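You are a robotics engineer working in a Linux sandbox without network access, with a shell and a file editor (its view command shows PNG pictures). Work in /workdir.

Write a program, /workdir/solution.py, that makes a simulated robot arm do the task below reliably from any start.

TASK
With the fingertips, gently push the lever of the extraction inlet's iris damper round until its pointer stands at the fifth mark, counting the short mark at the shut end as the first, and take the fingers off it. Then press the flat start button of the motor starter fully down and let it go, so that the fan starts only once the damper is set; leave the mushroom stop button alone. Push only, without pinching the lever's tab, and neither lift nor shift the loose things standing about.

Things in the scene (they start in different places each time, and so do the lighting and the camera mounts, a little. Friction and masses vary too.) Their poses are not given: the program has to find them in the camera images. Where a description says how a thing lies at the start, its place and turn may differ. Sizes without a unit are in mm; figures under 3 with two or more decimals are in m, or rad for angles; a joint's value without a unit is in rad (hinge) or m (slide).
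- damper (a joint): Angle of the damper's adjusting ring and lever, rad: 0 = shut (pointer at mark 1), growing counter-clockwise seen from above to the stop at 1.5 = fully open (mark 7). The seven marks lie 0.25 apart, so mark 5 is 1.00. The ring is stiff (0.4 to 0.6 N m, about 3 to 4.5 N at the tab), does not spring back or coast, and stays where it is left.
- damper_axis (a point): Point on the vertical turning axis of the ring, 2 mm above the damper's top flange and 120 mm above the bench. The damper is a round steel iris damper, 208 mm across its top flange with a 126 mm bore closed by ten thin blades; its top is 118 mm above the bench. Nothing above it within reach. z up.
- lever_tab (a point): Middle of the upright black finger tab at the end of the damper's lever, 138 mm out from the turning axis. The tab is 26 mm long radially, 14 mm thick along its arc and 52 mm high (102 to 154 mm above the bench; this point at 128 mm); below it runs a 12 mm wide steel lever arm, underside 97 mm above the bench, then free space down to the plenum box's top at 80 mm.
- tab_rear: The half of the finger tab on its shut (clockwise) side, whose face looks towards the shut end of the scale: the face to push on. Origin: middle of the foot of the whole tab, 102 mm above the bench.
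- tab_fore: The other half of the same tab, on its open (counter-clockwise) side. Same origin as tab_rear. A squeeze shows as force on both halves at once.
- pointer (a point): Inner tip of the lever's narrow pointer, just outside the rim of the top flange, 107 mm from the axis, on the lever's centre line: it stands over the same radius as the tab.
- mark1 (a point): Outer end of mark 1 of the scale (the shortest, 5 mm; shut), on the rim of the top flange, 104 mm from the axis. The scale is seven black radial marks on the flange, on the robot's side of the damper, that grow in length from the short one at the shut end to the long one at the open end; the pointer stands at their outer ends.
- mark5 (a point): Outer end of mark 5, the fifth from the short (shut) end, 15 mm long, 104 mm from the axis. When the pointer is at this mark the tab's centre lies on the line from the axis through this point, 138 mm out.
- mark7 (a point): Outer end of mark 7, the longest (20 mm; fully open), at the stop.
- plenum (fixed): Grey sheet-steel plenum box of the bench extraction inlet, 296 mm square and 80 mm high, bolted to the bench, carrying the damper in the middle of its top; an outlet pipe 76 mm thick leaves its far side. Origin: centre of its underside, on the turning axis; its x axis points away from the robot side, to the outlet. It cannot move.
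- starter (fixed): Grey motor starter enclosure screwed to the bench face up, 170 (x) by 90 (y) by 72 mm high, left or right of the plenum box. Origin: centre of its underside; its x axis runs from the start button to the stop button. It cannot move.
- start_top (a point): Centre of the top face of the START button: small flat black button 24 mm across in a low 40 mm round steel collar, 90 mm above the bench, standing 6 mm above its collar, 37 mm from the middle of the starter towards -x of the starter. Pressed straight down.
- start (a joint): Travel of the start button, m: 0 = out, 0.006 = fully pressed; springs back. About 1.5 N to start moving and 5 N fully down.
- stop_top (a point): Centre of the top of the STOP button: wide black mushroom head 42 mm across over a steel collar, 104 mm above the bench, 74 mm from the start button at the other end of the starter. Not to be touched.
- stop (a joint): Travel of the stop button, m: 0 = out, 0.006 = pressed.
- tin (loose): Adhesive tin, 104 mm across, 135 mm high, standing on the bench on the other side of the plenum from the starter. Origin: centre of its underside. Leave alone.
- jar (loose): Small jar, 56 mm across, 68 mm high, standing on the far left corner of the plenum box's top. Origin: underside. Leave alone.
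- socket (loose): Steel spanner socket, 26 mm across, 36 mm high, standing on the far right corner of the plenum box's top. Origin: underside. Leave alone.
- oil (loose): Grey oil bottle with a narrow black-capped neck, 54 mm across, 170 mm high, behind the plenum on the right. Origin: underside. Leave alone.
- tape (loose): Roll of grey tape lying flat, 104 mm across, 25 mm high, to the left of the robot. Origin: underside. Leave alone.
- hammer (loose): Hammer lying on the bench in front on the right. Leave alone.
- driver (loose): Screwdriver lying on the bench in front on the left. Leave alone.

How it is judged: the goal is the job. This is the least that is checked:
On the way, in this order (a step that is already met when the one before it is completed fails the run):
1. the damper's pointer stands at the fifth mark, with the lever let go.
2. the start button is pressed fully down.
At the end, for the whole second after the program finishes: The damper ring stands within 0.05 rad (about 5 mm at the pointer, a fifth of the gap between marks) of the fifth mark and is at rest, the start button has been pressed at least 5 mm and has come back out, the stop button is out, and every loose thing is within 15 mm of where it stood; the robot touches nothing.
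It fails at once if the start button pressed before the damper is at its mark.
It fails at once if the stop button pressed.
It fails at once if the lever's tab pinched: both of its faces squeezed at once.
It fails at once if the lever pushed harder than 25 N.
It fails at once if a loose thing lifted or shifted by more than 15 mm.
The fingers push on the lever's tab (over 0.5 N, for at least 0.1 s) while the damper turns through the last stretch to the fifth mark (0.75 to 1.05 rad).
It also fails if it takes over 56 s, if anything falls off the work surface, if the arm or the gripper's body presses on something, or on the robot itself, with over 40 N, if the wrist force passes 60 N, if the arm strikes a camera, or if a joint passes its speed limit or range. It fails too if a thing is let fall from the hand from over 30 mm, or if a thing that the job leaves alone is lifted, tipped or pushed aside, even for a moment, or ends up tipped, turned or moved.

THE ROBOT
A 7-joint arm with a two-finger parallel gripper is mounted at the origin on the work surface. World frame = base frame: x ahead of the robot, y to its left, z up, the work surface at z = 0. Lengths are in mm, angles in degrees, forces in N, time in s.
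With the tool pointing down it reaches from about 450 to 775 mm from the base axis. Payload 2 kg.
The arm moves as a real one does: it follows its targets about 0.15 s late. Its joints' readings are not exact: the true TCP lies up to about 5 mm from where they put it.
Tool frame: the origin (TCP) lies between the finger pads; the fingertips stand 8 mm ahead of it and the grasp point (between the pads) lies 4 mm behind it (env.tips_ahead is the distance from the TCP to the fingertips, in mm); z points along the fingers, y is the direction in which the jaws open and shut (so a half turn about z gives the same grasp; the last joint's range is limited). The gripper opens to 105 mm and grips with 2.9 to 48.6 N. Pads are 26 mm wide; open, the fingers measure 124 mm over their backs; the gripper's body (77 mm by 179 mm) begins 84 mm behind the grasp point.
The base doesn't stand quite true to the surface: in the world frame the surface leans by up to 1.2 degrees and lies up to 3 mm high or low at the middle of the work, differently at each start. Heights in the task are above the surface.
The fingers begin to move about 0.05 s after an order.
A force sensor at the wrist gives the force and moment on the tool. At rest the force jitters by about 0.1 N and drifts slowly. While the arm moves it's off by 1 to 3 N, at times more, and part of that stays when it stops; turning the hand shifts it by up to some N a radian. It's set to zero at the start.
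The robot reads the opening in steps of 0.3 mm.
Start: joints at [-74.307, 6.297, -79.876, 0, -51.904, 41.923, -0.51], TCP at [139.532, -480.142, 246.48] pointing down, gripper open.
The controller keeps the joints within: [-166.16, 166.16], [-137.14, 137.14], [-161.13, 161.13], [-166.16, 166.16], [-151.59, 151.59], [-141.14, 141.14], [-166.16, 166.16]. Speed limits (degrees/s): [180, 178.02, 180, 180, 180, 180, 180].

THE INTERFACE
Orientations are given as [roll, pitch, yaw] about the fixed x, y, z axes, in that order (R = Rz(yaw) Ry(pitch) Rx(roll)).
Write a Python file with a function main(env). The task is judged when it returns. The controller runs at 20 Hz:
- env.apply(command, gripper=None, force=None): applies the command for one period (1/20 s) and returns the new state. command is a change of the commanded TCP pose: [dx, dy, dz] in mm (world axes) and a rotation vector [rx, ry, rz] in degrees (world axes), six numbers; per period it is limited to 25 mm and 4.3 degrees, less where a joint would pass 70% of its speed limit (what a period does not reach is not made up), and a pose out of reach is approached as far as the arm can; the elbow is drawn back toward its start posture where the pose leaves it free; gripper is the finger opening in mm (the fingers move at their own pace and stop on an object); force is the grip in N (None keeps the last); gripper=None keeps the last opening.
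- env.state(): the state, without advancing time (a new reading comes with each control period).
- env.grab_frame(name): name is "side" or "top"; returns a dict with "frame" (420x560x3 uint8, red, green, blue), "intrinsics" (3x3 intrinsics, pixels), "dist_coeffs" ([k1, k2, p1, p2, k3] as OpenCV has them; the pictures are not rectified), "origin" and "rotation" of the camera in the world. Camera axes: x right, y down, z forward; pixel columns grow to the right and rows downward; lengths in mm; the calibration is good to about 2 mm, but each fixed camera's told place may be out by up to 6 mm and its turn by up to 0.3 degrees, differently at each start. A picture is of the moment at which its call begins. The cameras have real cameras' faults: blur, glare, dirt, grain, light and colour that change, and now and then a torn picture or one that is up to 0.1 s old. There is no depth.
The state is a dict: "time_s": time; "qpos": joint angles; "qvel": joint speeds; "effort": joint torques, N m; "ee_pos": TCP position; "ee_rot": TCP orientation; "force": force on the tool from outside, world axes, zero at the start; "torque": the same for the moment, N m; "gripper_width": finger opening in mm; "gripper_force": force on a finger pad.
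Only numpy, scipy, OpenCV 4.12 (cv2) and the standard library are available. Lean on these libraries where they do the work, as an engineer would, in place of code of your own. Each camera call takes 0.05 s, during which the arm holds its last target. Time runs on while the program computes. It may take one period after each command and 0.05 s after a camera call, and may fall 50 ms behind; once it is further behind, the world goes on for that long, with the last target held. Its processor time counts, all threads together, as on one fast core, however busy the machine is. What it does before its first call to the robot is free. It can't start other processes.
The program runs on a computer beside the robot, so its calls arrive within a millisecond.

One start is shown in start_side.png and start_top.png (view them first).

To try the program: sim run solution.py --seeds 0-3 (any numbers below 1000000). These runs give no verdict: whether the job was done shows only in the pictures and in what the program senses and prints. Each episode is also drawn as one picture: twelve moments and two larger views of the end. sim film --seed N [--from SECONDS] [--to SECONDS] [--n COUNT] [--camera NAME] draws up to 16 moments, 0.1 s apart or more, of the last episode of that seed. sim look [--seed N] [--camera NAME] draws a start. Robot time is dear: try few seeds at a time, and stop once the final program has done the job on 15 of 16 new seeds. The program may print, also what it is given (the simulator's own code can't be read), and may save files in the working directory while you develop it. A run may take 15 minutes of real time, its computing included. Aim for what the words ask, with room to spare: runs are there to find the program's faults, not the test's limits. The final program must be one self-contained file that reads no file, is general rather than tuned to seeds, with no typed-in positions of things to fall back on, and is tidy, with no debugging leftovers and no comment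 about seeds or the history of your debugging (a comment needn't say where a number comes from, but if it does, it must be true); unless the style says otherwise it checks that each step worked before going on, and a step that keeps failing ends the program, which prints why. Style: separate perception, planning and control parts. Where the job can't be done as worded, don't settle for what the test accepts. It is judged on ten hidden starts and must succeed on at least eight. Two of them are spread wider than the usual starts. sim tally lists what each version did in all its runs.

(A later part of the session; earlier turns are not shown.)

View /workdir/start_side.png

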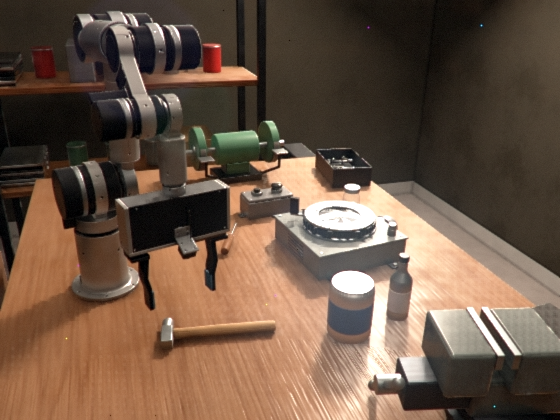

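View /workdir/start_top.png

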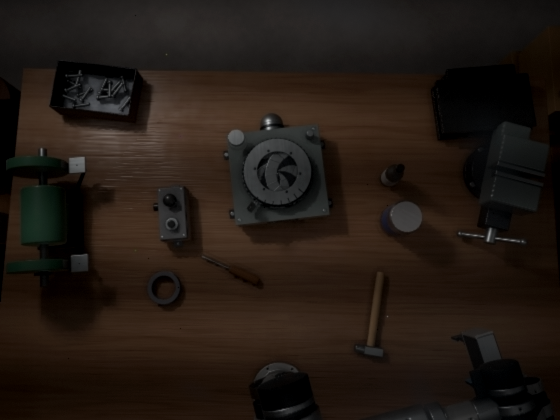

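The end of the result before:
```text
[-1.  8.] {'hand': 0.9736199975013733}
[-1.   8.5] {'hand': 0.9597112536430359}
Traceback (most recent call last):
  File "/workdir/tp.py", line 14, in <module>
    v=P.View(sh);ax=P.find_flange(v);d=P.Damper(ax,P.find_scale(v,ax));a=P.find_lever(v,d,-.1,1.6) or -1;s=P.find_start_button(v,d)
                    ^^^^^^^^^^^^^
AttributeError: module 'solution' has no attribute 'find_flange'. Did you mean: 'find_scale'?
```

```bash
cd /workdir; sed -i 's/find_flange/find_axis/' tp.py; python3 tp.py solution
cat > mkdev.sh <<'E'
cp solution.py dev.py
cat >> dev.py <<'X'

_main=main
def main(env):
    import pickle,time
    rec=[]
    class W:
        tips_ahead=env.tips_ahead
        def state(s): return env.state()
        def apply(s,*a,**k):
            r=env.apply(*a,**k); rec.append(('s',r)); return r
        def grab_frame(s,n):
            r=env.grab_frame(n); rec.append(('f',r)); return r
    try: _main(W())
    finally:
        n='/workdir/data/run_%d.pkl'%(time.time_ns()//1000%10**11); print(n)
        pickle.dump(rec,open(n,'wb'))
X
E
sh mkdev.sh; sim run dev.py --seeds 0
```

```text
0 0.55 [646. -67.] -0.22 0.35 [ 522. -388.] mark=0.91 margin=0.68 tab=0.32 triv=0.09 c0=0.44 c1=0.23 st=1.54 sriv=1.06
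1 0.52 [589. -44.] -0.26 0.45 [ 422. -353.] mark=0.93 margin=0.71 tab=0.35 triv=0.09 c0=0.43 c1=0.28 st=1.54 sriv=1.15
2 0.50 [667. 154.] 0.18 -1.00 [ 530. -294.] mark=0.95 margin=0.72 tab=0.16 triv=0.12 c0=0.18 c1=0.14 st=1.49 sriv=1.10
3 0.53 [563. -66.] 0.02 0.54 [ 520. -406.] mark=0.95 margin=0.69 tab=0.47 triv=0.05 c0=0.49 c1=0.45 st=1.50 sriv=0.93
4 0.50 [671. -33.] -0.53 0.40 [ 438. -339.] mark=0.87 margin=0.53 tab=0.43 triv=0.05 c0=0.59 c1=0.32 st=1.59 sriv=1.19
5 0.54 [590.   2.] 0.09 0.18 [355. 292.] mark=0.94 margin=0.70 tab=0.29 triv=0.17 c0=0.37 c1=0.22 st=1.49 sriv=0.90
6 0.48 [666. 119.] 0.05 0.31 [466. 428.] mark=0.83 margin=0.47 tab=0.37 triv=0.07 c0=0.48 c1=0.28 st=1.53 sriv=1.02
7 0.48 [ 718. -106.] -0.38 0.54 [ 455. -391.] mark=0.94 margin=0.65 tab=0.24 triv=0.07 c0=0.51 c1=0.11 st=1.51 sriv=1.16
8 0.49 [534. -33.] -0.33 0.15 [ 394. -404.] mark=0.92 margin=0.65 tab=0.35 triv=0.06 c0=0.46 c1=0.27 st=1.63 sriv=1.19
9 0.49 [ 565. -113.] 0.45 -1.00 [386. 240.] mark=0.95 margin=0.68 tab=0.10 triv=0.07 c0=0.08 c1=0.11 st=1.63 sriv=0.94
10 0.50 [609. 133.] -0.07 0.52 [409. 472.] mark=0.96 margin=0.67 tab=0.87 triv=0.10 c0=0.85 c1=0.89 st=1.64 sriv=0.88
11 0.48 [630. 112.] -0.13 0.40 [ 449. -324.] mark=0.92 margin=0.64 tab=0.20 triv=0.06 c0=0.36 c1=0.11 st=1.60 sriv=1.14
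12 0.46 [639. -74.] 0.14 0.13 [454. 319.] mark=0.92 margin=0.67 tab=0.51 triv=0.14 c0=0.56 c1=0.47 st=1.52 sriv=0.99
13 0.46 [593.   2.] 0.04 0.25 [ 412. -341.] mark=0.95 margin=0.66 tab=0.31 triv=0.14 c0=0.43 c1=0.22 st=1.57 sriv=1.15
14 0.45 [588. -86.] -0.10 0.56 [ 424. -478.] mark=0.95 margin=0.67 tab=0.32 triv=0.10 c0=0.41 c1=0.25 st=1.54 sriv=1.12
15 0.48 [635.  26.] -0.21 0.57 [560. 349.] mark=0.96 margin=0.71 tab=0.20 triv=0.06 c0=0.25 c1=0.15 st=1.55 sriv=0.83
16 0.45 [683. 101.] 0.31 0.30 [402. 414.] mark=0.95 margin=0.67 tab=0.09 triv=0.06 c0=0.09 c1=0.08 st=1.60 sriv=0.87
17 0.51 [568.  24.] 0.50 0.22 [348. 348.] mark=0.93 margin=0.69 tab=0.73 triv=0.08 c0=0.54 c1=0.99 st=1.56 sriv=0.83
18 0.45 [662.  57.] -0.09 0.47 [494. 362.] mark=0.93 margin=0.65 tab=0.32 triv=0.10 c0=0.63 c1=0.16 st=1.65 sriv=0.98
19 0.48 [585. -20.] -0.10 0.10 [ 462. -352.] mark=0.90 margin=0.69 tab=0.27 triv=0.05 c0=0.43 c1=0.17 st=1.48 sriv=1.05
20 0.47 [625. -74.] -0.03 0.47 [551. 374.] mark=0.94 margin=0.64 tab=1.03 triv=0.18 c0=1.06 c1=0.99 st=1.48 sriv=0.83
21 0.47 [627. -43.] 0.18 0.21 [ 472. -437.] mark=0.82 margin=0.63 tab=0.25 triv=0.06 c0=0.25 c1=0.25 st=1.53 sriv=1.10
22 0.49 [586.  39.] -0.18 0.28 [ 314. -313.] mark=0.89 margin=0.57 tab=0.06 triv=0.03 c0=0.09 c1=0.05 st=1.53 sriv=1.07
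23 0.50 [ 688. -139.] -0.26 0.57 [ 456. -418.] mark=0.94 margin=0.62 tab=0.82 triv=0.11 c0=0.94 c1=0.72 st=1.57 sriv=1.06
24 0.47 [688. -58.] -0.60 0.13 [ 361. -368.] mark=0.89 margin=0.57 tab=0.21 triv=0.04 c0=0.23 c1=0.19 st=1.58 sriv=1.12
25 0.49 [576.  22.] -0.45 0.32 [530. 371.] mark=0.93 margin=0.63 tab=0.41 triv=0.06 c0=0.55 c1=0.31 st=1.57 sriv=1.04
26 0.47 [549. -36.] 0.11 0.14 [396. 396.] mark=0.88 margin=0.71 tab=0.20 triv=0.06 c0=0.23 c1=0.18 st=1.63 sriv=0.95
27 0.48 [646. -68.] -0.21 0.19 [ 408. -380.] mark=0.76 margin=0.45 tab=0.34 triv=0.18 c0=0.54 c1=0.21 st=1.54 sriv=1.21
28 0.47 [544. -56.] -0.40 0.37 [534. 379.] mark=0.92 margin=0.65 tab=0.35 triv=0.21 c0=0.59 c1=0.20 st=1.50 sriv=0.85
29 0.48 [579.  10.] -0.33 0.52 [ 422. -248.] mark=0.88 margin=0.54 tab=0.44 triv=0.23 c0=0.59 c1=0.33 st=1.43 sriv=0.88
30 0.48 [700. -50.] 0.13 0.10 [568. 300.] mark=0.96 margin=0.69 tab=0.21 triv=0.10 c0=0.51 c1=0.09 st=1.65 sriv=0.85
31 0.46 [693. -62.] -0.53 0.15 [ 400. -374.] mark=0.94 margin=0.65 tab=0.11 triv=0.04 c0=0.23 c1=0.05 st=1.59 sriv=1.09
32 0.47 [610.  32.] 0.29 -1.00 [492. 304.] mark=0.96 margin=0.71 tab=0.18 triv=0.14 c0=0.39 c1=0.08 st=1.68 sriv=0.94
33 0.48 [600. -93.] 0.28 0.29 [472. 308.] mark=0.96 margin=0.70 tab=0.49 triv=0.10 c0=0.61 c1=0.40 st=1.45 sriv=0.87
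34 0.48 [713.  64.] 0.15 0.34 [480. 396.] mark=0.96 margin=0.66 tab=0.27 triv=0.10 c0=0.54 c1=0.13 st=1.56 sriv=0.97
35 0.48 [629. -41.] 0.03 0.58 [ 494. -365.] mark=0.92 margin=0.66 tab=0.44 triv=0.06 c0=0.48 c1=0.40 st=1.38 sriv=1.07
36 0.52 [ 614. -137.] -0.01 0.32 [506. 280.] mark=0.87 margin=0.69 tab=0.48 triv=0.10 c0=0.48 c1=0.47 st=1.66 sriv=0.91
37 0.49 [609. -46.] -0.50 0.37 [573. 362.] mark=0.95 margin=0.72 tab=0.41 triv=0.06 c0=0.52 c1=0.33 st=1.57 sriv=0.98
38 0.51 [622.  -8.] 0.34 0.24 [512. 304.] mark=0.94 margin=0.68 tab=0.20 triv=0.06 c0=0.30 c1=0.13 st=1.63 sriv=0.96
39 0.50 [549.  20.] -0.02 0.44 [ 376. -342.] mark=0.93 margin=0.65 tab=0.41 triv=0.06 c0=0.62 c1=0.27 st=1.49 sriv=1.13
40 0.51 [661. 107.] 0.64 0.38 [330. 364.] mark=0.79 margin=0.60 tab=0.31 triv=0.16 c0=0.28 c1=0.34 st=1.47 sriv=0.90
41 0.52 [ 654. -135.] 0.23 0.11 [522. 253.] mark=0.94 margin=0.61 tab=0.45 triv=0.11 c0=0.50 c1=0.40 st=1.50 sriv=1.12
42 0.53 [586. -27.] 0.23 0.49 [ 560. -340.] mark=0.94 margin=0.66 tab=0.40 triv=0.06 c0=0.48 c1=0.33 st=1.59 sriv=0.80
43 0.53 [588. -68.] 0.35 -1.00 [333. 274.] mark=0.96 margin=0.69 tab=0.15 triv=0.11 c0=0.31 c1=0.07 st=1.55 sriv=0.93
44 0.53 [687.  65.] -0.01 0.32 [ 445. -282.] mark=0.81 margin=0.48 tab=0.38 triv=0.07 c0=0.51 c1=0.29 st=1.65 sriv=1.13
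45 0.54 [627.  19.] -0.36 0.09 [ 492. -324.] mark=0.77 margin=0.47 tab=0.30 triv=0.05 c0=0.46 c1=0.20 st=1.57 sriv=1.13
46 0.54 [643. 142.] 0.30 0.06 [376. 422.] mark=0.93 margin=0.63 tab=0.27 triv=0.11 c0=0.32 c1=0.23 st=1.57 sriv=0.88
47 0.53 [599. -31.] -0.41 0.37 [ 360. -411.] mark=0.89 margin=0.66 tab=0.37 triv=0.12 c0=0.59 c1=0.23 st=1.59 sriv=1.18
48 0.53 [623.  11.] 0.43 -1.00 [473. 446.] mark=0.90 margin=0.62 tab=0.47 triv=0.32 c0=0.55 c1=0.40 st=1.48 sriv=0.86
49 0.57 [678. 109.] 0.04 0.26 [ 541. -342.] mark=0.90 margin=0.57 tab=0.18 triv=0.10 c0=0.26 c1=0.13 st=1.58 sriv=1.14
50 0.56 [659.  18.] -0.08 0.17 [ 554. -330.] mark=0.94 margin=0.67 tab=0.26 triv=0.10 c0=0.42 c1=0.16 st=1.57 sriv=1.14
51 0.59 [537. -41.] -0.13 0.15 [ 393. -370.] mark=0.94 margin=0.69 tab=0.38 triv=0.05 c0=0.59 c1=0.24 st=1.58 sriv=1.11
52 0.57 [626. -58.] -0.34 0.11 [ 358. -376.] mark=0.88 margin=0.64 tab=0.19 triv=0.02 c0=0.25 c1=0.15 st=1.56 sriv=1.16
53 0.58 [538.  50.] -0.14 0.40 [456. 382.] mark=0.95 margin=0.71 tab=0.31 triv=0.09 c0=0.47 c1=0.20 st=1.58 sriv=0.87
seed 0: ran (29.79 s, 0.19 s of it while the program computed)
  peaks (forces smoothed over 0.04 s; joint_speed as a share of its limit): {'wrist_N': 13.59, 'joint_speed': 0.37}
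  printed:
    4.5417 Damper(axis=array([562.66336918, -66.03085064]), shut=np.float64(2.4085543677521746)) [ 520.5 -406.5] [7. 0.]
    13.9417 0.8500888411837543 True 0.8640888411837544 {'mark': np.float32(0.95529187), 'margin': np.float32(0.6921616), 'st': np.float32(1.5021577), 'sriv': np.float32(0.9292865), 'hand': 0.9390271306037903, 'res': np.float64(3.933667430917643), 'tab': np.float32(0.2400263), 'triv': np.float32(0.0), 'c0': np.float32(0.28979138), 'c1': np.float32(0.19880722)}
    20.9417 0.9721483148148403 True 0.9941483148148405 {'mark': np.float32(0.95529187), 'margin': np.float32(0.6921616), 'st': np.float32(1.5021577), 'sriv': np.float32(0.9292865), 'hand': 0.9390271306037903, 'res': np.float64(4.076565887371344), 'tab': np.float32(0.18322319), 'triv': np.float32(0.04611787), 'c0': np.float32(0.21426216), 'c1': np.float32(0.15668066)}
    [0.46896295 0.83439234 0.00864078] [-4.4134791   1.74521934 12.83199664]
    [[ 1.0740e+02  1.0899e+02  1.0000e-01 -1.0000e-01  1.4000e-01]
     [ 1.0680e+02  1.0899e+02  9.0000e-02  1.1000e-01 -1.8000e-01]
     [ 1.0620e+02  1.0886e+02  3.5000e-01  9.0000e-02  8.0000e-02]
     [ 1.0560e+02  1.0847e+02  3.2000e-01  4.5000e-01  2.0000e-01]
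     [ 1.0500e+02  1.0788e+02  2.0000e-02  3.9000e-01  2.7000e-01]
     [ 1.0440e+02  1.0708e+02 -1.2000e-01  2.2000e-01  0.0000e+00]
     [ 1.0380e+02  1.0631e+02  1.8000e-01 -1.1000e-01  2.1000e-01]
     [ 1.0320e+02  1.0556e+02  1.1000e-01 -1.5000e-01  8.0000e-02]
     [ 1.0260e+02  1.0485e+02  7.0000e-02  2.0000e-01 -3.0000e-02]
     [ 1.0200e+02  1.0422e+02 -2.1000e-01 -1.0000e-02  9.0000e-02]
     [ 1.0140e+02  1.0361e+02 -2.2000e-01 -8.0000e-02  2.1000e-01]
     [ 1.0080e+02  1.0300e+02  8.0000e-02  3.6000e-01  1.4000e-01]
     [ 1.0020e+02  1.0242e+02  2.2000e-01  1.6000e-01 -1.0000e-02]
     [ 9.9600e+01  1.0183e+02 -1.0000e-01  2.5000e-01 -1.4000e-01]
     [ 9.9000e+01  1.0121e+02 -1.3000e-01  4.8000e-01 -3.0000e-02]
     [ 9.8400e+01  1.0063e+02  2.8000e-01  5.9000e-01  2.0000e-01]
     [ 9.7800e+01  9.9990e+01  1.1000e-01  3.7000e-01  2.8000e-01]
     [ 9.7200e+01  9.9410e+01  5.8000e-01  1.0000e-02  2.8000e-01]
     [ 9.6600e+01  9.8830e+01 -7.0000e-02 -8.0000e-02  3.0000e-02]
     [ 9.6000e+01  9.8240e+01 -4.7000e-01 -2.8000e-01  2.1000e-01]
     [ 9.5400e+01  9.7620e+01  9.0000e-02  2.0000e-02  2.0000e-02]
     [ 9.4800e+01  9.7010e+01  1.0000e-02  1.1000e-01  1.8000e-01]
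     [ 9.4200e+01  9.6410e+01  2.2000e-01  2.0000e-02  2.5000e-01]
     [ 9.3600e+01  9.5820e+01  1.3000e-01  4.0000e-02 -1.7000e-01]
     [ 9.3000e+01  9.5190e+01  5.6000e-01  2.1000e-01  2.2000e-01]
     [ 9.2400e+01  9.4630e+01 -2.0000e-02  8.0000e-02 -6.0000e-02]
     [ 9.1800e+01  9.4000e+01 -7.0000e-02  2.2000e-01 -2.7000e-01]
     [ 9.1200e+01  9.3410e+01  1.9000e-01  1.0000e-01 -2.2000e-01]
     [ 9.0600e+01  9.2820e+01  1.4000e-01  5.0000e-02  0.0000e+00]
     [ 9.0000e+01  9.2200e+01  1.1000e-01  1.0000e-02 -1.0000e-02]
     [ 8.9400e+01  9.1620e+01  5.2000e-01 -3.0000e-02  1.3000e+00]
     [ 8.9150e+01  9.1190e+01  1.4000e-01  1.7000e-01  1.4600e+00]
     [ 8.8900e+01  9.0750e+01 -8.0000e-02 -4.0000e-02  2.0700e+00]
     [ 8.8650e+01  9.0360e+01 -1.1000e-01  4.9000e-01  2.1700e+00]
     [ 8.8400e+01  9.0050e+01 -2.7000e-01  4.0000e-01  2.5100e+00]
     [ 8.8150e+01  8.9740e+01 -1.4000e-01  5.8000e-01  2.5900e+00]
     [ 8.7900e+01  8.9440e+01 -2.7000e-01  7.5000e-01  2.7600e+00]
     [ 8.7650e+01  8.9170e+01 -1.4000e-01  9.3000e-01  3.4300e+00]
     [ 8.7400e+01  8.8910e+01 -3.4000e-01  1.0200e+00  2.9500e+00]
     [ 8.7150e+01  8.8680e+01 -4.9000e-01  1.0900e+00  3.2600e+00]
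     [ 8.6900e+01  8.8360e+01 -1.6400e+00 -3.6000e-01  3.4700e+00]
     [ 8.6650e+01  8.8110e+01 -1.7300e+00 -3.5000e-01  3.5700e+00]
     [ 8.6400e+01  8.7850e+01 -1.1800e+00  4.0000e-02  3.8500e+00]
     [ 8.6150e+01  8.7590e+01 -1.5300e+00  7.0000e-02  3.6600e+00]
     [ 8.5900e+01  8.7320e+01 -1.4900e+00  3.0000e-02  3.6800e+00]
     [ 8.5650e+01  8.7070e+01 -1.8200e+00 -2.5000e-01  4.0400e+00]
     [ 8.5400e+01  8.6840e+01 -1.5700e+00 -2.4000e-01  4.1800e+00]
     [ 8.5150e+01  8.6570e+01 -1.5800e+00  2.1000e-01  4.0600e+00]
     [ 8.4900e+01  8.6330e+01 -1.6100e+00 -1.4000e-01  4.5300e+00]
     [ 8.4650e+01  8.6060e+01 -1.5700e+00  2.2000e-01  4.4800e+00]
     [ 8.4400e+01  8.5800e+01 -1.6200e+00 -2.0000e-02  4.9100e+00]
     [ 8.4150e+01  8.5610e+01 -1.7600e+00  4.1000e-01  7.2600e+00]
     [ 8.3900e+01  8.5570e+01 -2.2100e+00  8.1000e-01  7.6900e+00]
     [ 8.3650e+01  8.5580e+01 -2.1500e+00  6.2000e-01  7.5900e+00]
     [ 8.3400e+01  8.5600e+01 -2.4000e+00  8.8000e-01  7.6600e+00]
     [ 8.3150e+01  8.5580e+01 -2.4600e+00  1.4000e+00  8.3500e+00]
     [ 8.2900e+01  8.5490e+01 -2.9400e+00  1.4000e+00  1.1420e+01]
     [ 8.2900e+01  8.5490e+01 -2.9900e+00  1.6100e+00  1.2300e+01]
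     [ 8.2900e+01  8.5450e+01 -3.3200e+00  1.8900e+00  1.2370e+01]
     [ 8.2900e+01  8.5480e+01 -3.3700e+00  1.8200e+00  1.3030e+01]
     [ 8.2900e+01  8.5480e+01 -3.1500e+00  1.9200e+00  1.3000e+01]
     [ 8.2900e+01  8.5460e+01 -3.4400e+00  1.7800e+00  1.2910e+01]
     [ 8.2900e+01  8.5440e+01 -3.6600e+00  1.9400e+00  1.3090e+01]
     [ 8.2900e+01  8.5450e+01 -3.4600e+00  2.0600e+00  1.3030e+01]
     [ 8.2900e+01  8.5480e+01 -3.5400e+00  1.8200e+00  1.2830e+01]
     [ 8.3400e+01  8.5480e+01 -3.6000e+00  1.8300e+00  1.2850e+01]
     [ 8.3900e+01  8.5460e+01 -3.6300e+00  1.8200e+00  1.3210e+01]
     [ 8.4400e+01  8.5470e+01 -3.6300e+00  1.7700e+00  1.2950e+01]
     [ 8.4900e+01  8.5490e+01 -3.6000e+00  1.9300e+00  1.2940e+01]
     [ 8.5400e+01  8.5460e+01 -3.7600e+00  2.0700e+00  1.2890e+01]
     [ 8.5900e+01  8.5490e+01 -3.7500e+00  1.8900e+00  1.3060e+01]
     [ 8.6400e+01  8.5480e+01 -3.5100e+00  1.9800e+00  1.2760e+01]
     [ 8.6900e+01  8.5440e+01 -3.5800e+00  1.7900e+00  1.2910e+01]
     [ 8.7400e+01  8.5480e+01 -3.5600e+00  2.1800e+00  1.3260e+01]
     [ 8.7900e+01  8.5440e+01 -3.4900e+00  2.0100e+00  1.3080e+01]
     [ 8.8400e+01  8.5500e+01 -3.4900e+00  2.0700e+00  1.3070e+01]
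     [ 8.8900e+01  8.5450e+01 -3.4900e+00  2.0900e+00  1.3200e+01]
     [ 8.9400e+01  8.5470e+01 -3.7400e+00  1.7100e+00  1.3060e+01]
     [ 8.9900e+01  8.5480e+01 -3.2700e+00  1.6900e+00  1.2810e+01]
     [ 9.0400e+01  8.5480e+01 -2.6000e+00  1.2800e+00  1.2630e+01]
     [ 9.0900e+01  8.5480e+01 -2.2000e+00  8.3000e-01  1.2230e+01]
     [ 9.1400e+01  8.5540e+01 -2.0400e+00  5.2000e-01  8.9800e+00]
     [ 9.1900e+01  8.5630e+01 -1.5700e+00  4.0000e-02  7.1700e+00]
     [ 9.2400e+01  8.5630e+01 -1.1200e+00 -8.0000e-02  5.4600e+00]
     [ 9.2900e+01  8.5730e+01 -1.0600e+00 -1.6000e-01  4.6900e+00]
     [ 9.3400e+01  8.5930e+01 -1.0300e+00 -5.2000e-01  4.3700e+00]
     [ 9.3900e+01  8.6470e+01 -6.2000e-01 -9.6000e-01  4.5900e+00]
     [ 9.4400e+01  8.7280e+01  7.0000e-02 -1.2300e+00  3.3300e+00]
     [ 9.4900e+01  8.8540e+01 -1.0000e-01 -1.5900e+00  2.6400e+00]
     [ 9.5400e+01  9.0030e+01 -5.9000e-01 -1.3800e+00  2.5200e+00]
     [ 9.5900e+01  9.1470e+01 -9.0000e-02 -8.4000e-01  1.3600e+00]
     [ 9.6400e+01  9.2580e+01  2.9000e-01  3.1000e-01 -4.2000e-01]
     [ 9.6900e+01  9.3500e+01  2.6000e-01  4.5000e-01 -1.7000e-01]
     [ 9.7400e+01  9.4430e+01  4.0000e-02  2.5000e-01 -5.5000e-01]
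     [ 9.7900e+01  9.5410e+01 -3.0000e-02  2.2000e-01  3.0000e-02]]
    /workdir/data/run_17612361170.pkl
seed 0 drawn, picture: /workdir/pics/film_8_0.png
1 run
```

View /workdir/pics/film_8_0.png

```bash
cd /workdir; python3 -c "
import pickle,solution as P,numpy as np,glob
rec=pickle.load(open(sorted(glob.glob('data/run*'))[-1],'rb'))
d=P.Damper(np.array([562.66-7,-66.03]),2.40855)
for k,s in rec:
    if k=='s' and s['ee_pos'][2]<185 and s['time_s']<20:
        p=s['ee_pos'];t=P.heading(P.bearing(p[:2]-d.axis)+np.pi/2)
        print('%.2f a=%.4f r=%.1f z=%.1f ft=%.1f'%(s['time_s'],P.lever_angle(d,p)+P.FINGER_LEAD,np.hypot(*(p[:2]-d.axis)),p[2]-8,s['force'][:2]@t),s['force'].round(1))
" | awk 'NR%2==0'
```

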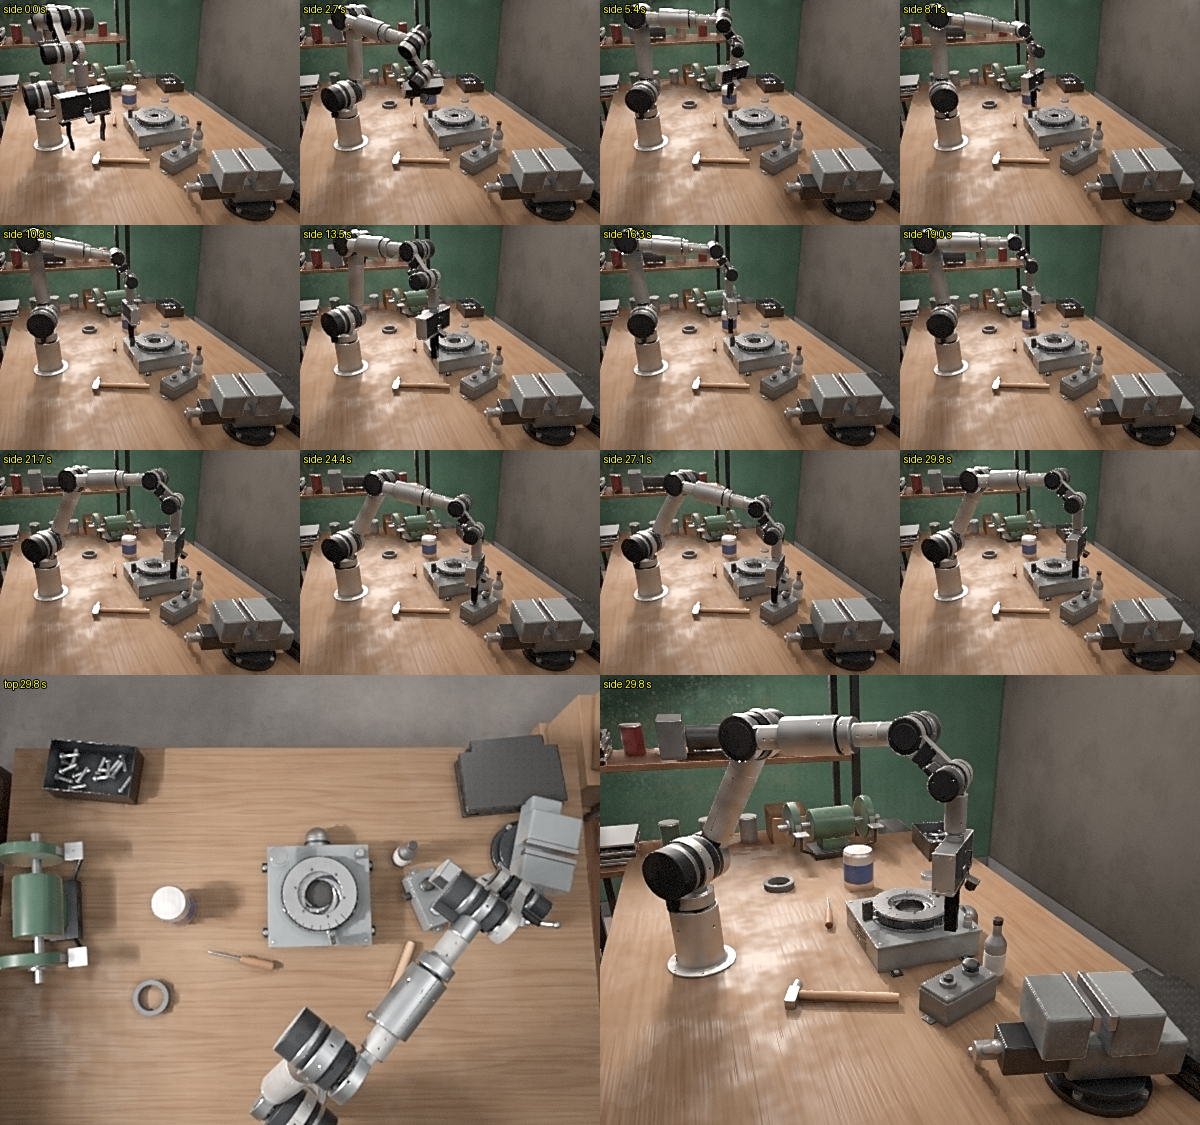

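```text
6.24 a=-0.1010 r=138.8 z=171.1 ft=0.8 [-1.   0.2 -0.9]
6.34 a=-0.1069 r=137.9 z=170.0 ft=0.2 [-0.4  0.1 -0. ]
6.44 a=-0.1102 r=137.5 z=170.0 ft=0.3 [-0.6  0.3 -0.1]
6.54 a=-0.1109 r=137.4 z=169.7 ft=0.5 [-0.7  0.1  0.2]
6.64 a=-0.1114 r=137.3 z=167.6 ft=0.3 [-0.3 -0.   0.5]
6.74 a=-0.1104 r=137.3 z=163.1 ft=0.4 [-0.6  0.2  0.3]
6.84 a=-0.1087 r=137.4 z=156.8 ft=0.3 [-0.4  0.   0.2]
6.94 a=-0.1078 r=137.5 z=149.9 ft=0.3 [-0.5  0.2  0.3]
7.04 a=-0.1071 r=137.6 z=143.3 ft=0.4 [-0.5 -0.   0.2]
7.14 a=-0.1074 r=137.9 z=137.8 ft=0.2 [-0.5  0.3  0.6]
7.24 a=-0.1079 r=138.1 z=134.1 ft=-0.1 [-0.1  0.4 -0.5]
7.34 a=-0.1080 r=138.0 z=132.8 ft=0.3 [-0.2 -0.2 -0.1]
7.44 a=-0.1062 r=138.2 z=132.2 ft=0.3 [-0.5  0.2 -0.2]
7.54 a=-0.0993 r=138.7 z=131.0 ft=-0.4 [-0.1  0.8  0.1]
7.64 a=-0.0898 r=139.5 z=130.1 ft=0.1 [-0.3  0.2 -0.2]
7.74 a=-0.0798 r=139.7 z=130.9 ft=0.0 [-0.5  0.6 -0.1]
7.84 a=-0.0627 r=138.6 z=131.9 ft=0.0 [-0.2  0.3  0.2]
7.94 a=-0.0359 r=137.9 z=132.5 ft=0.2 [-0.6  0.4  0.2]
8.04 a=-0.0046 r=137.6 z=132.5 ft=0.2 [-0.6  0.4 -0.2]
8.14 a=0.0257 r=137.5 z=132.5 ft=0.7 [-0.9  0.   0.2]
8.24 a=0.0587 r=137.4 z=132.6 ft=0.4 [-0.7  0.1  0.3]
8.34 a=0.0939 r=137.4 z=132.6 ft=0.8 [-0.9 -0.2  0.8]
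8.44 a=0.1312 r=137.3 z=132.6 ft=0.8 [-1.2 -0.  -0. ]
8.54 a=0.1704 r=137.2 z=132.6 ft=0.2 [-0.6  0.3 -0.2]
8.64 a=0.2111 r=137.2 z=132.6 ft=1.2 [-1.  -0.7 -0.2]
8.74 a=0.2528 r=137.1 z=132.7 ft=0.2 [-0.4  0.   0.1]
8.84 a=0.2955 r=137.1 z=132.7 ft=0.5 [-1.1  0.1 -0.2]
8.94 a=0.3389 r=137.0 z=132.7 ft=1.1 [-1.5 -0.4 -0.2]
9.04 a=0.3823 r=137.0 z=132.7 ft=0.8 [-1.3 -0.3  0.3]
9.14 a=0.4256 r=136.9 z=132.7 ft=0.2 [-0.7  0.1  0.4]
9.24 a=0.4684 r=136.9 z=132.7 ft=0.4 [-1.2  0.  -0.3]
9.34 a=0.5108 r=136.9 z=132.7 ft=0.1 [-0.6  0.1 -0.2]
9.44 a=0.5504 r=136.9 z=132.7 ft=-5.4 [-1.3  6.1  0.5]
9.54 a=0.5882 r=137.0 z=132.6 ft=-4.2 [-0.7  4.5 -0.9]
9.64 a=0.6262 r=137.1 z=132.6 ft=-3.6 [-0.1  3.8 -0.4]
9.74 a=0.6623 r=137.2 z=132.5 ft=-4.1 [-1.2  4.4 -0.7]
9.84 a=0.6962 r=137.3 z=132.5 ft=-4.1 [-1.   4.3 -0.4]
9.94 a=0.7277 r=137.3 z=132.4 ft=-4.3 [-1.2  4.5 -1.1]
10.04 a=0.7561 r=137.4 z=132.4 ft=-4.4 [-1.1  4.6 -1.7]
10.14 a=0.7810 r=137.4 z=132.4 ft=-4.5 [ 0.8  4.5 -3.3]
10.24 a=0.8031 r=137.5 z=132.4 ft=-4.3 [ 1.1  4.3 -3.1]
10.34 a=0.8216 r=137.7 z=132.4 ft=-3.8 [ 2.3  3.7 -1.9]
10.44 a=0.8351 r=137.9 z=132.5 ft=-4.4 [ 2.3  4.4 -0.8]
10.54 a=0.8441 r=138.1 z=132.5 ft=-3.9 [ 2.6  3.8 -0.6]
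10.64 a=0.8487 r=138.2 z=132.5 ft=-3.5 [ 2.6  3.5 -0.9]
10.74 a=0.8499 r=138.2 z=132.5 ft=-3.6 [ 2.6  3.6 -0.5]
10.84 a=0.8501 r=138.2 z=132.4 ft=-3.8 [ 2.6  3.8 -0.6]
10.94 a=0.8500 r=138.3 z=132.4 ft=-3.7 [ 2.6  3.7 -0.5]
11.04 a=0.8500 r=138.2 z=132.5 ft=-3.8 [ 2.5  3.8 -0.5]
11.14 a=0.8457 r=138.4 z=132.4 ft=1.2 [-2.4 -1.2  0.1]
11.24 a=0.8191 r=137.8 z=132.4 ft=0.5 [-1.4 -0.4 -0.3]
11.34 a=0.7882 r=137.4 z=132.4 ft=0.2 [-1.5 -0.1 -0.4]
11.44 a=0.7698 r=137.6 z=133.3 ft=0.9 [-0.6 -0.9 -0.9]
11.54 a=0.7584 r=141.5 z=140.6 ft=1.0 [-1.7 -0.8 -2.1]
11.64 a=0.7533 r=139.7 z=159.8 ft=1.2 [-1.4 -1.   1. ]
15.79 a=0.7467 r=139.5 z=174.8 ft=0.2 [-0.9 -0.1 -1.1]
15.89 a=0.7451 r=139.3 z=170.5 ft=0.5 [-1.3 -0.4 -0.3]
15.99 a=0.7440 r=138.2 z=170.2 ft=0.4 [-1.6 -0.3  0.1]
16.09 a=0.7429 r=137.8 z=170.1 ft=0.4 [-1.4 -0.2  0.2]
16.19 a=0.7422 r=137.5 z=169.0 ft=0.4 [-0.9 -0.3  0.1]
16.29 a=0.7419 r=137.6 z=165.4 ft=0.9 [-1.3 -0.7  0.2]
16.39 a=0.7419 r=137.7 z=159.9 ft=1.1 [-1.7 -0.9  0.3]
16.49 a=0.7417 r=137.9 z=153.3 ft=0.5 [-1.2 -0.4 -0. ]
16.59 a=0.7419 r=138.1 z=146.5 ft=0.8 [-1.6 -0.6 -0.3]
16.69 a=0.7416 r=138.2 z=140.3 ft=0.2 [-1.9  0.  -0.2]
16.79 a=0.7416 r=138.2 z=135.6 ft=0.8 [-1.3 -0.6 -0.6]
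16.89 a=0.7416 r=138.3 z=133.2 ft=0.8 [-0.9 -0.7 -0.1]
16.99 a=0.7417 r=138.0 z=132.7 ft=1.0 [-1.2 -0.8  0.1]
17.09 a=0.7498 r=137.8 z=132.7 ft=0.4 [-1.1 -0.3  0.7]
17.19 a=0.7793 r=137.8 z=132.4 ft=0.6 [-1.2 -0.5 -0. ]
17.29 a=0.8179 r=138.2 z=131.8 ft=0.7 [-1.6 -0.6 -0. ]
17.39 a=0.8570 r=138.9 z=130.8 ft=-4.2 [-0.7  4.2  4.8]
17.49 a=0.8878 r=139.2 z=130.0 ft=-4.2 [-1.   4.2  3.9]
17.59 a=0.9206 r=139.2 z=129.8 ft=-4.4 [-2.1  4.2  3.9]
17.69 a=0.9442 r=139.2 z=129.7 ft=-4.0 [-3.   3.7  2.5]
17.79 a=0.9589 r=139.2 z=129.9 ft=-3.9 [-1.5  3.8 -3.7]
17.89 a=0.9670 r=139.1 z=130.3 ft=-4.3 [-1.8  4.1 -4. ]
17.99 a=0.9724 r=139.0 z=131.0 ft=-3.9 [-2.6  3.6 -3.6]
18.09 a=0.9751 r=138.8 z=131.4 ft=-3.4 [-3.3  3.  -3.1]
18.19 a=0.9751 r=138.7 z=131.5 ft=-3.4 [-1.5  3.2 -4.3]
18.29 a=0.9632 r=137.6 z=131.7 ft=0.9 [-0.9 -1.  -0.1]
18.39 a=0.9336 r=136.1 z=132.6 ft=0.5 [-1.3 -0.6  0.4]
18.49 a=0.9101 r=135.0 z=133.7 ft=0.4 [-1.3 -0.5 -0. ]
18.59 a=0.8945 r=135.9 z=136.8 ft=-0.0 [-1.6 -0.  -0.8]
18.69 a=0.8858 r=138.9 z=150.0 ft=0.3 [-1.9 -0.4 -1.2]
18.79 a=0.8849 r=137.2 z=171.3 ft=0.5 [-1.  -0.5  0.7]
```

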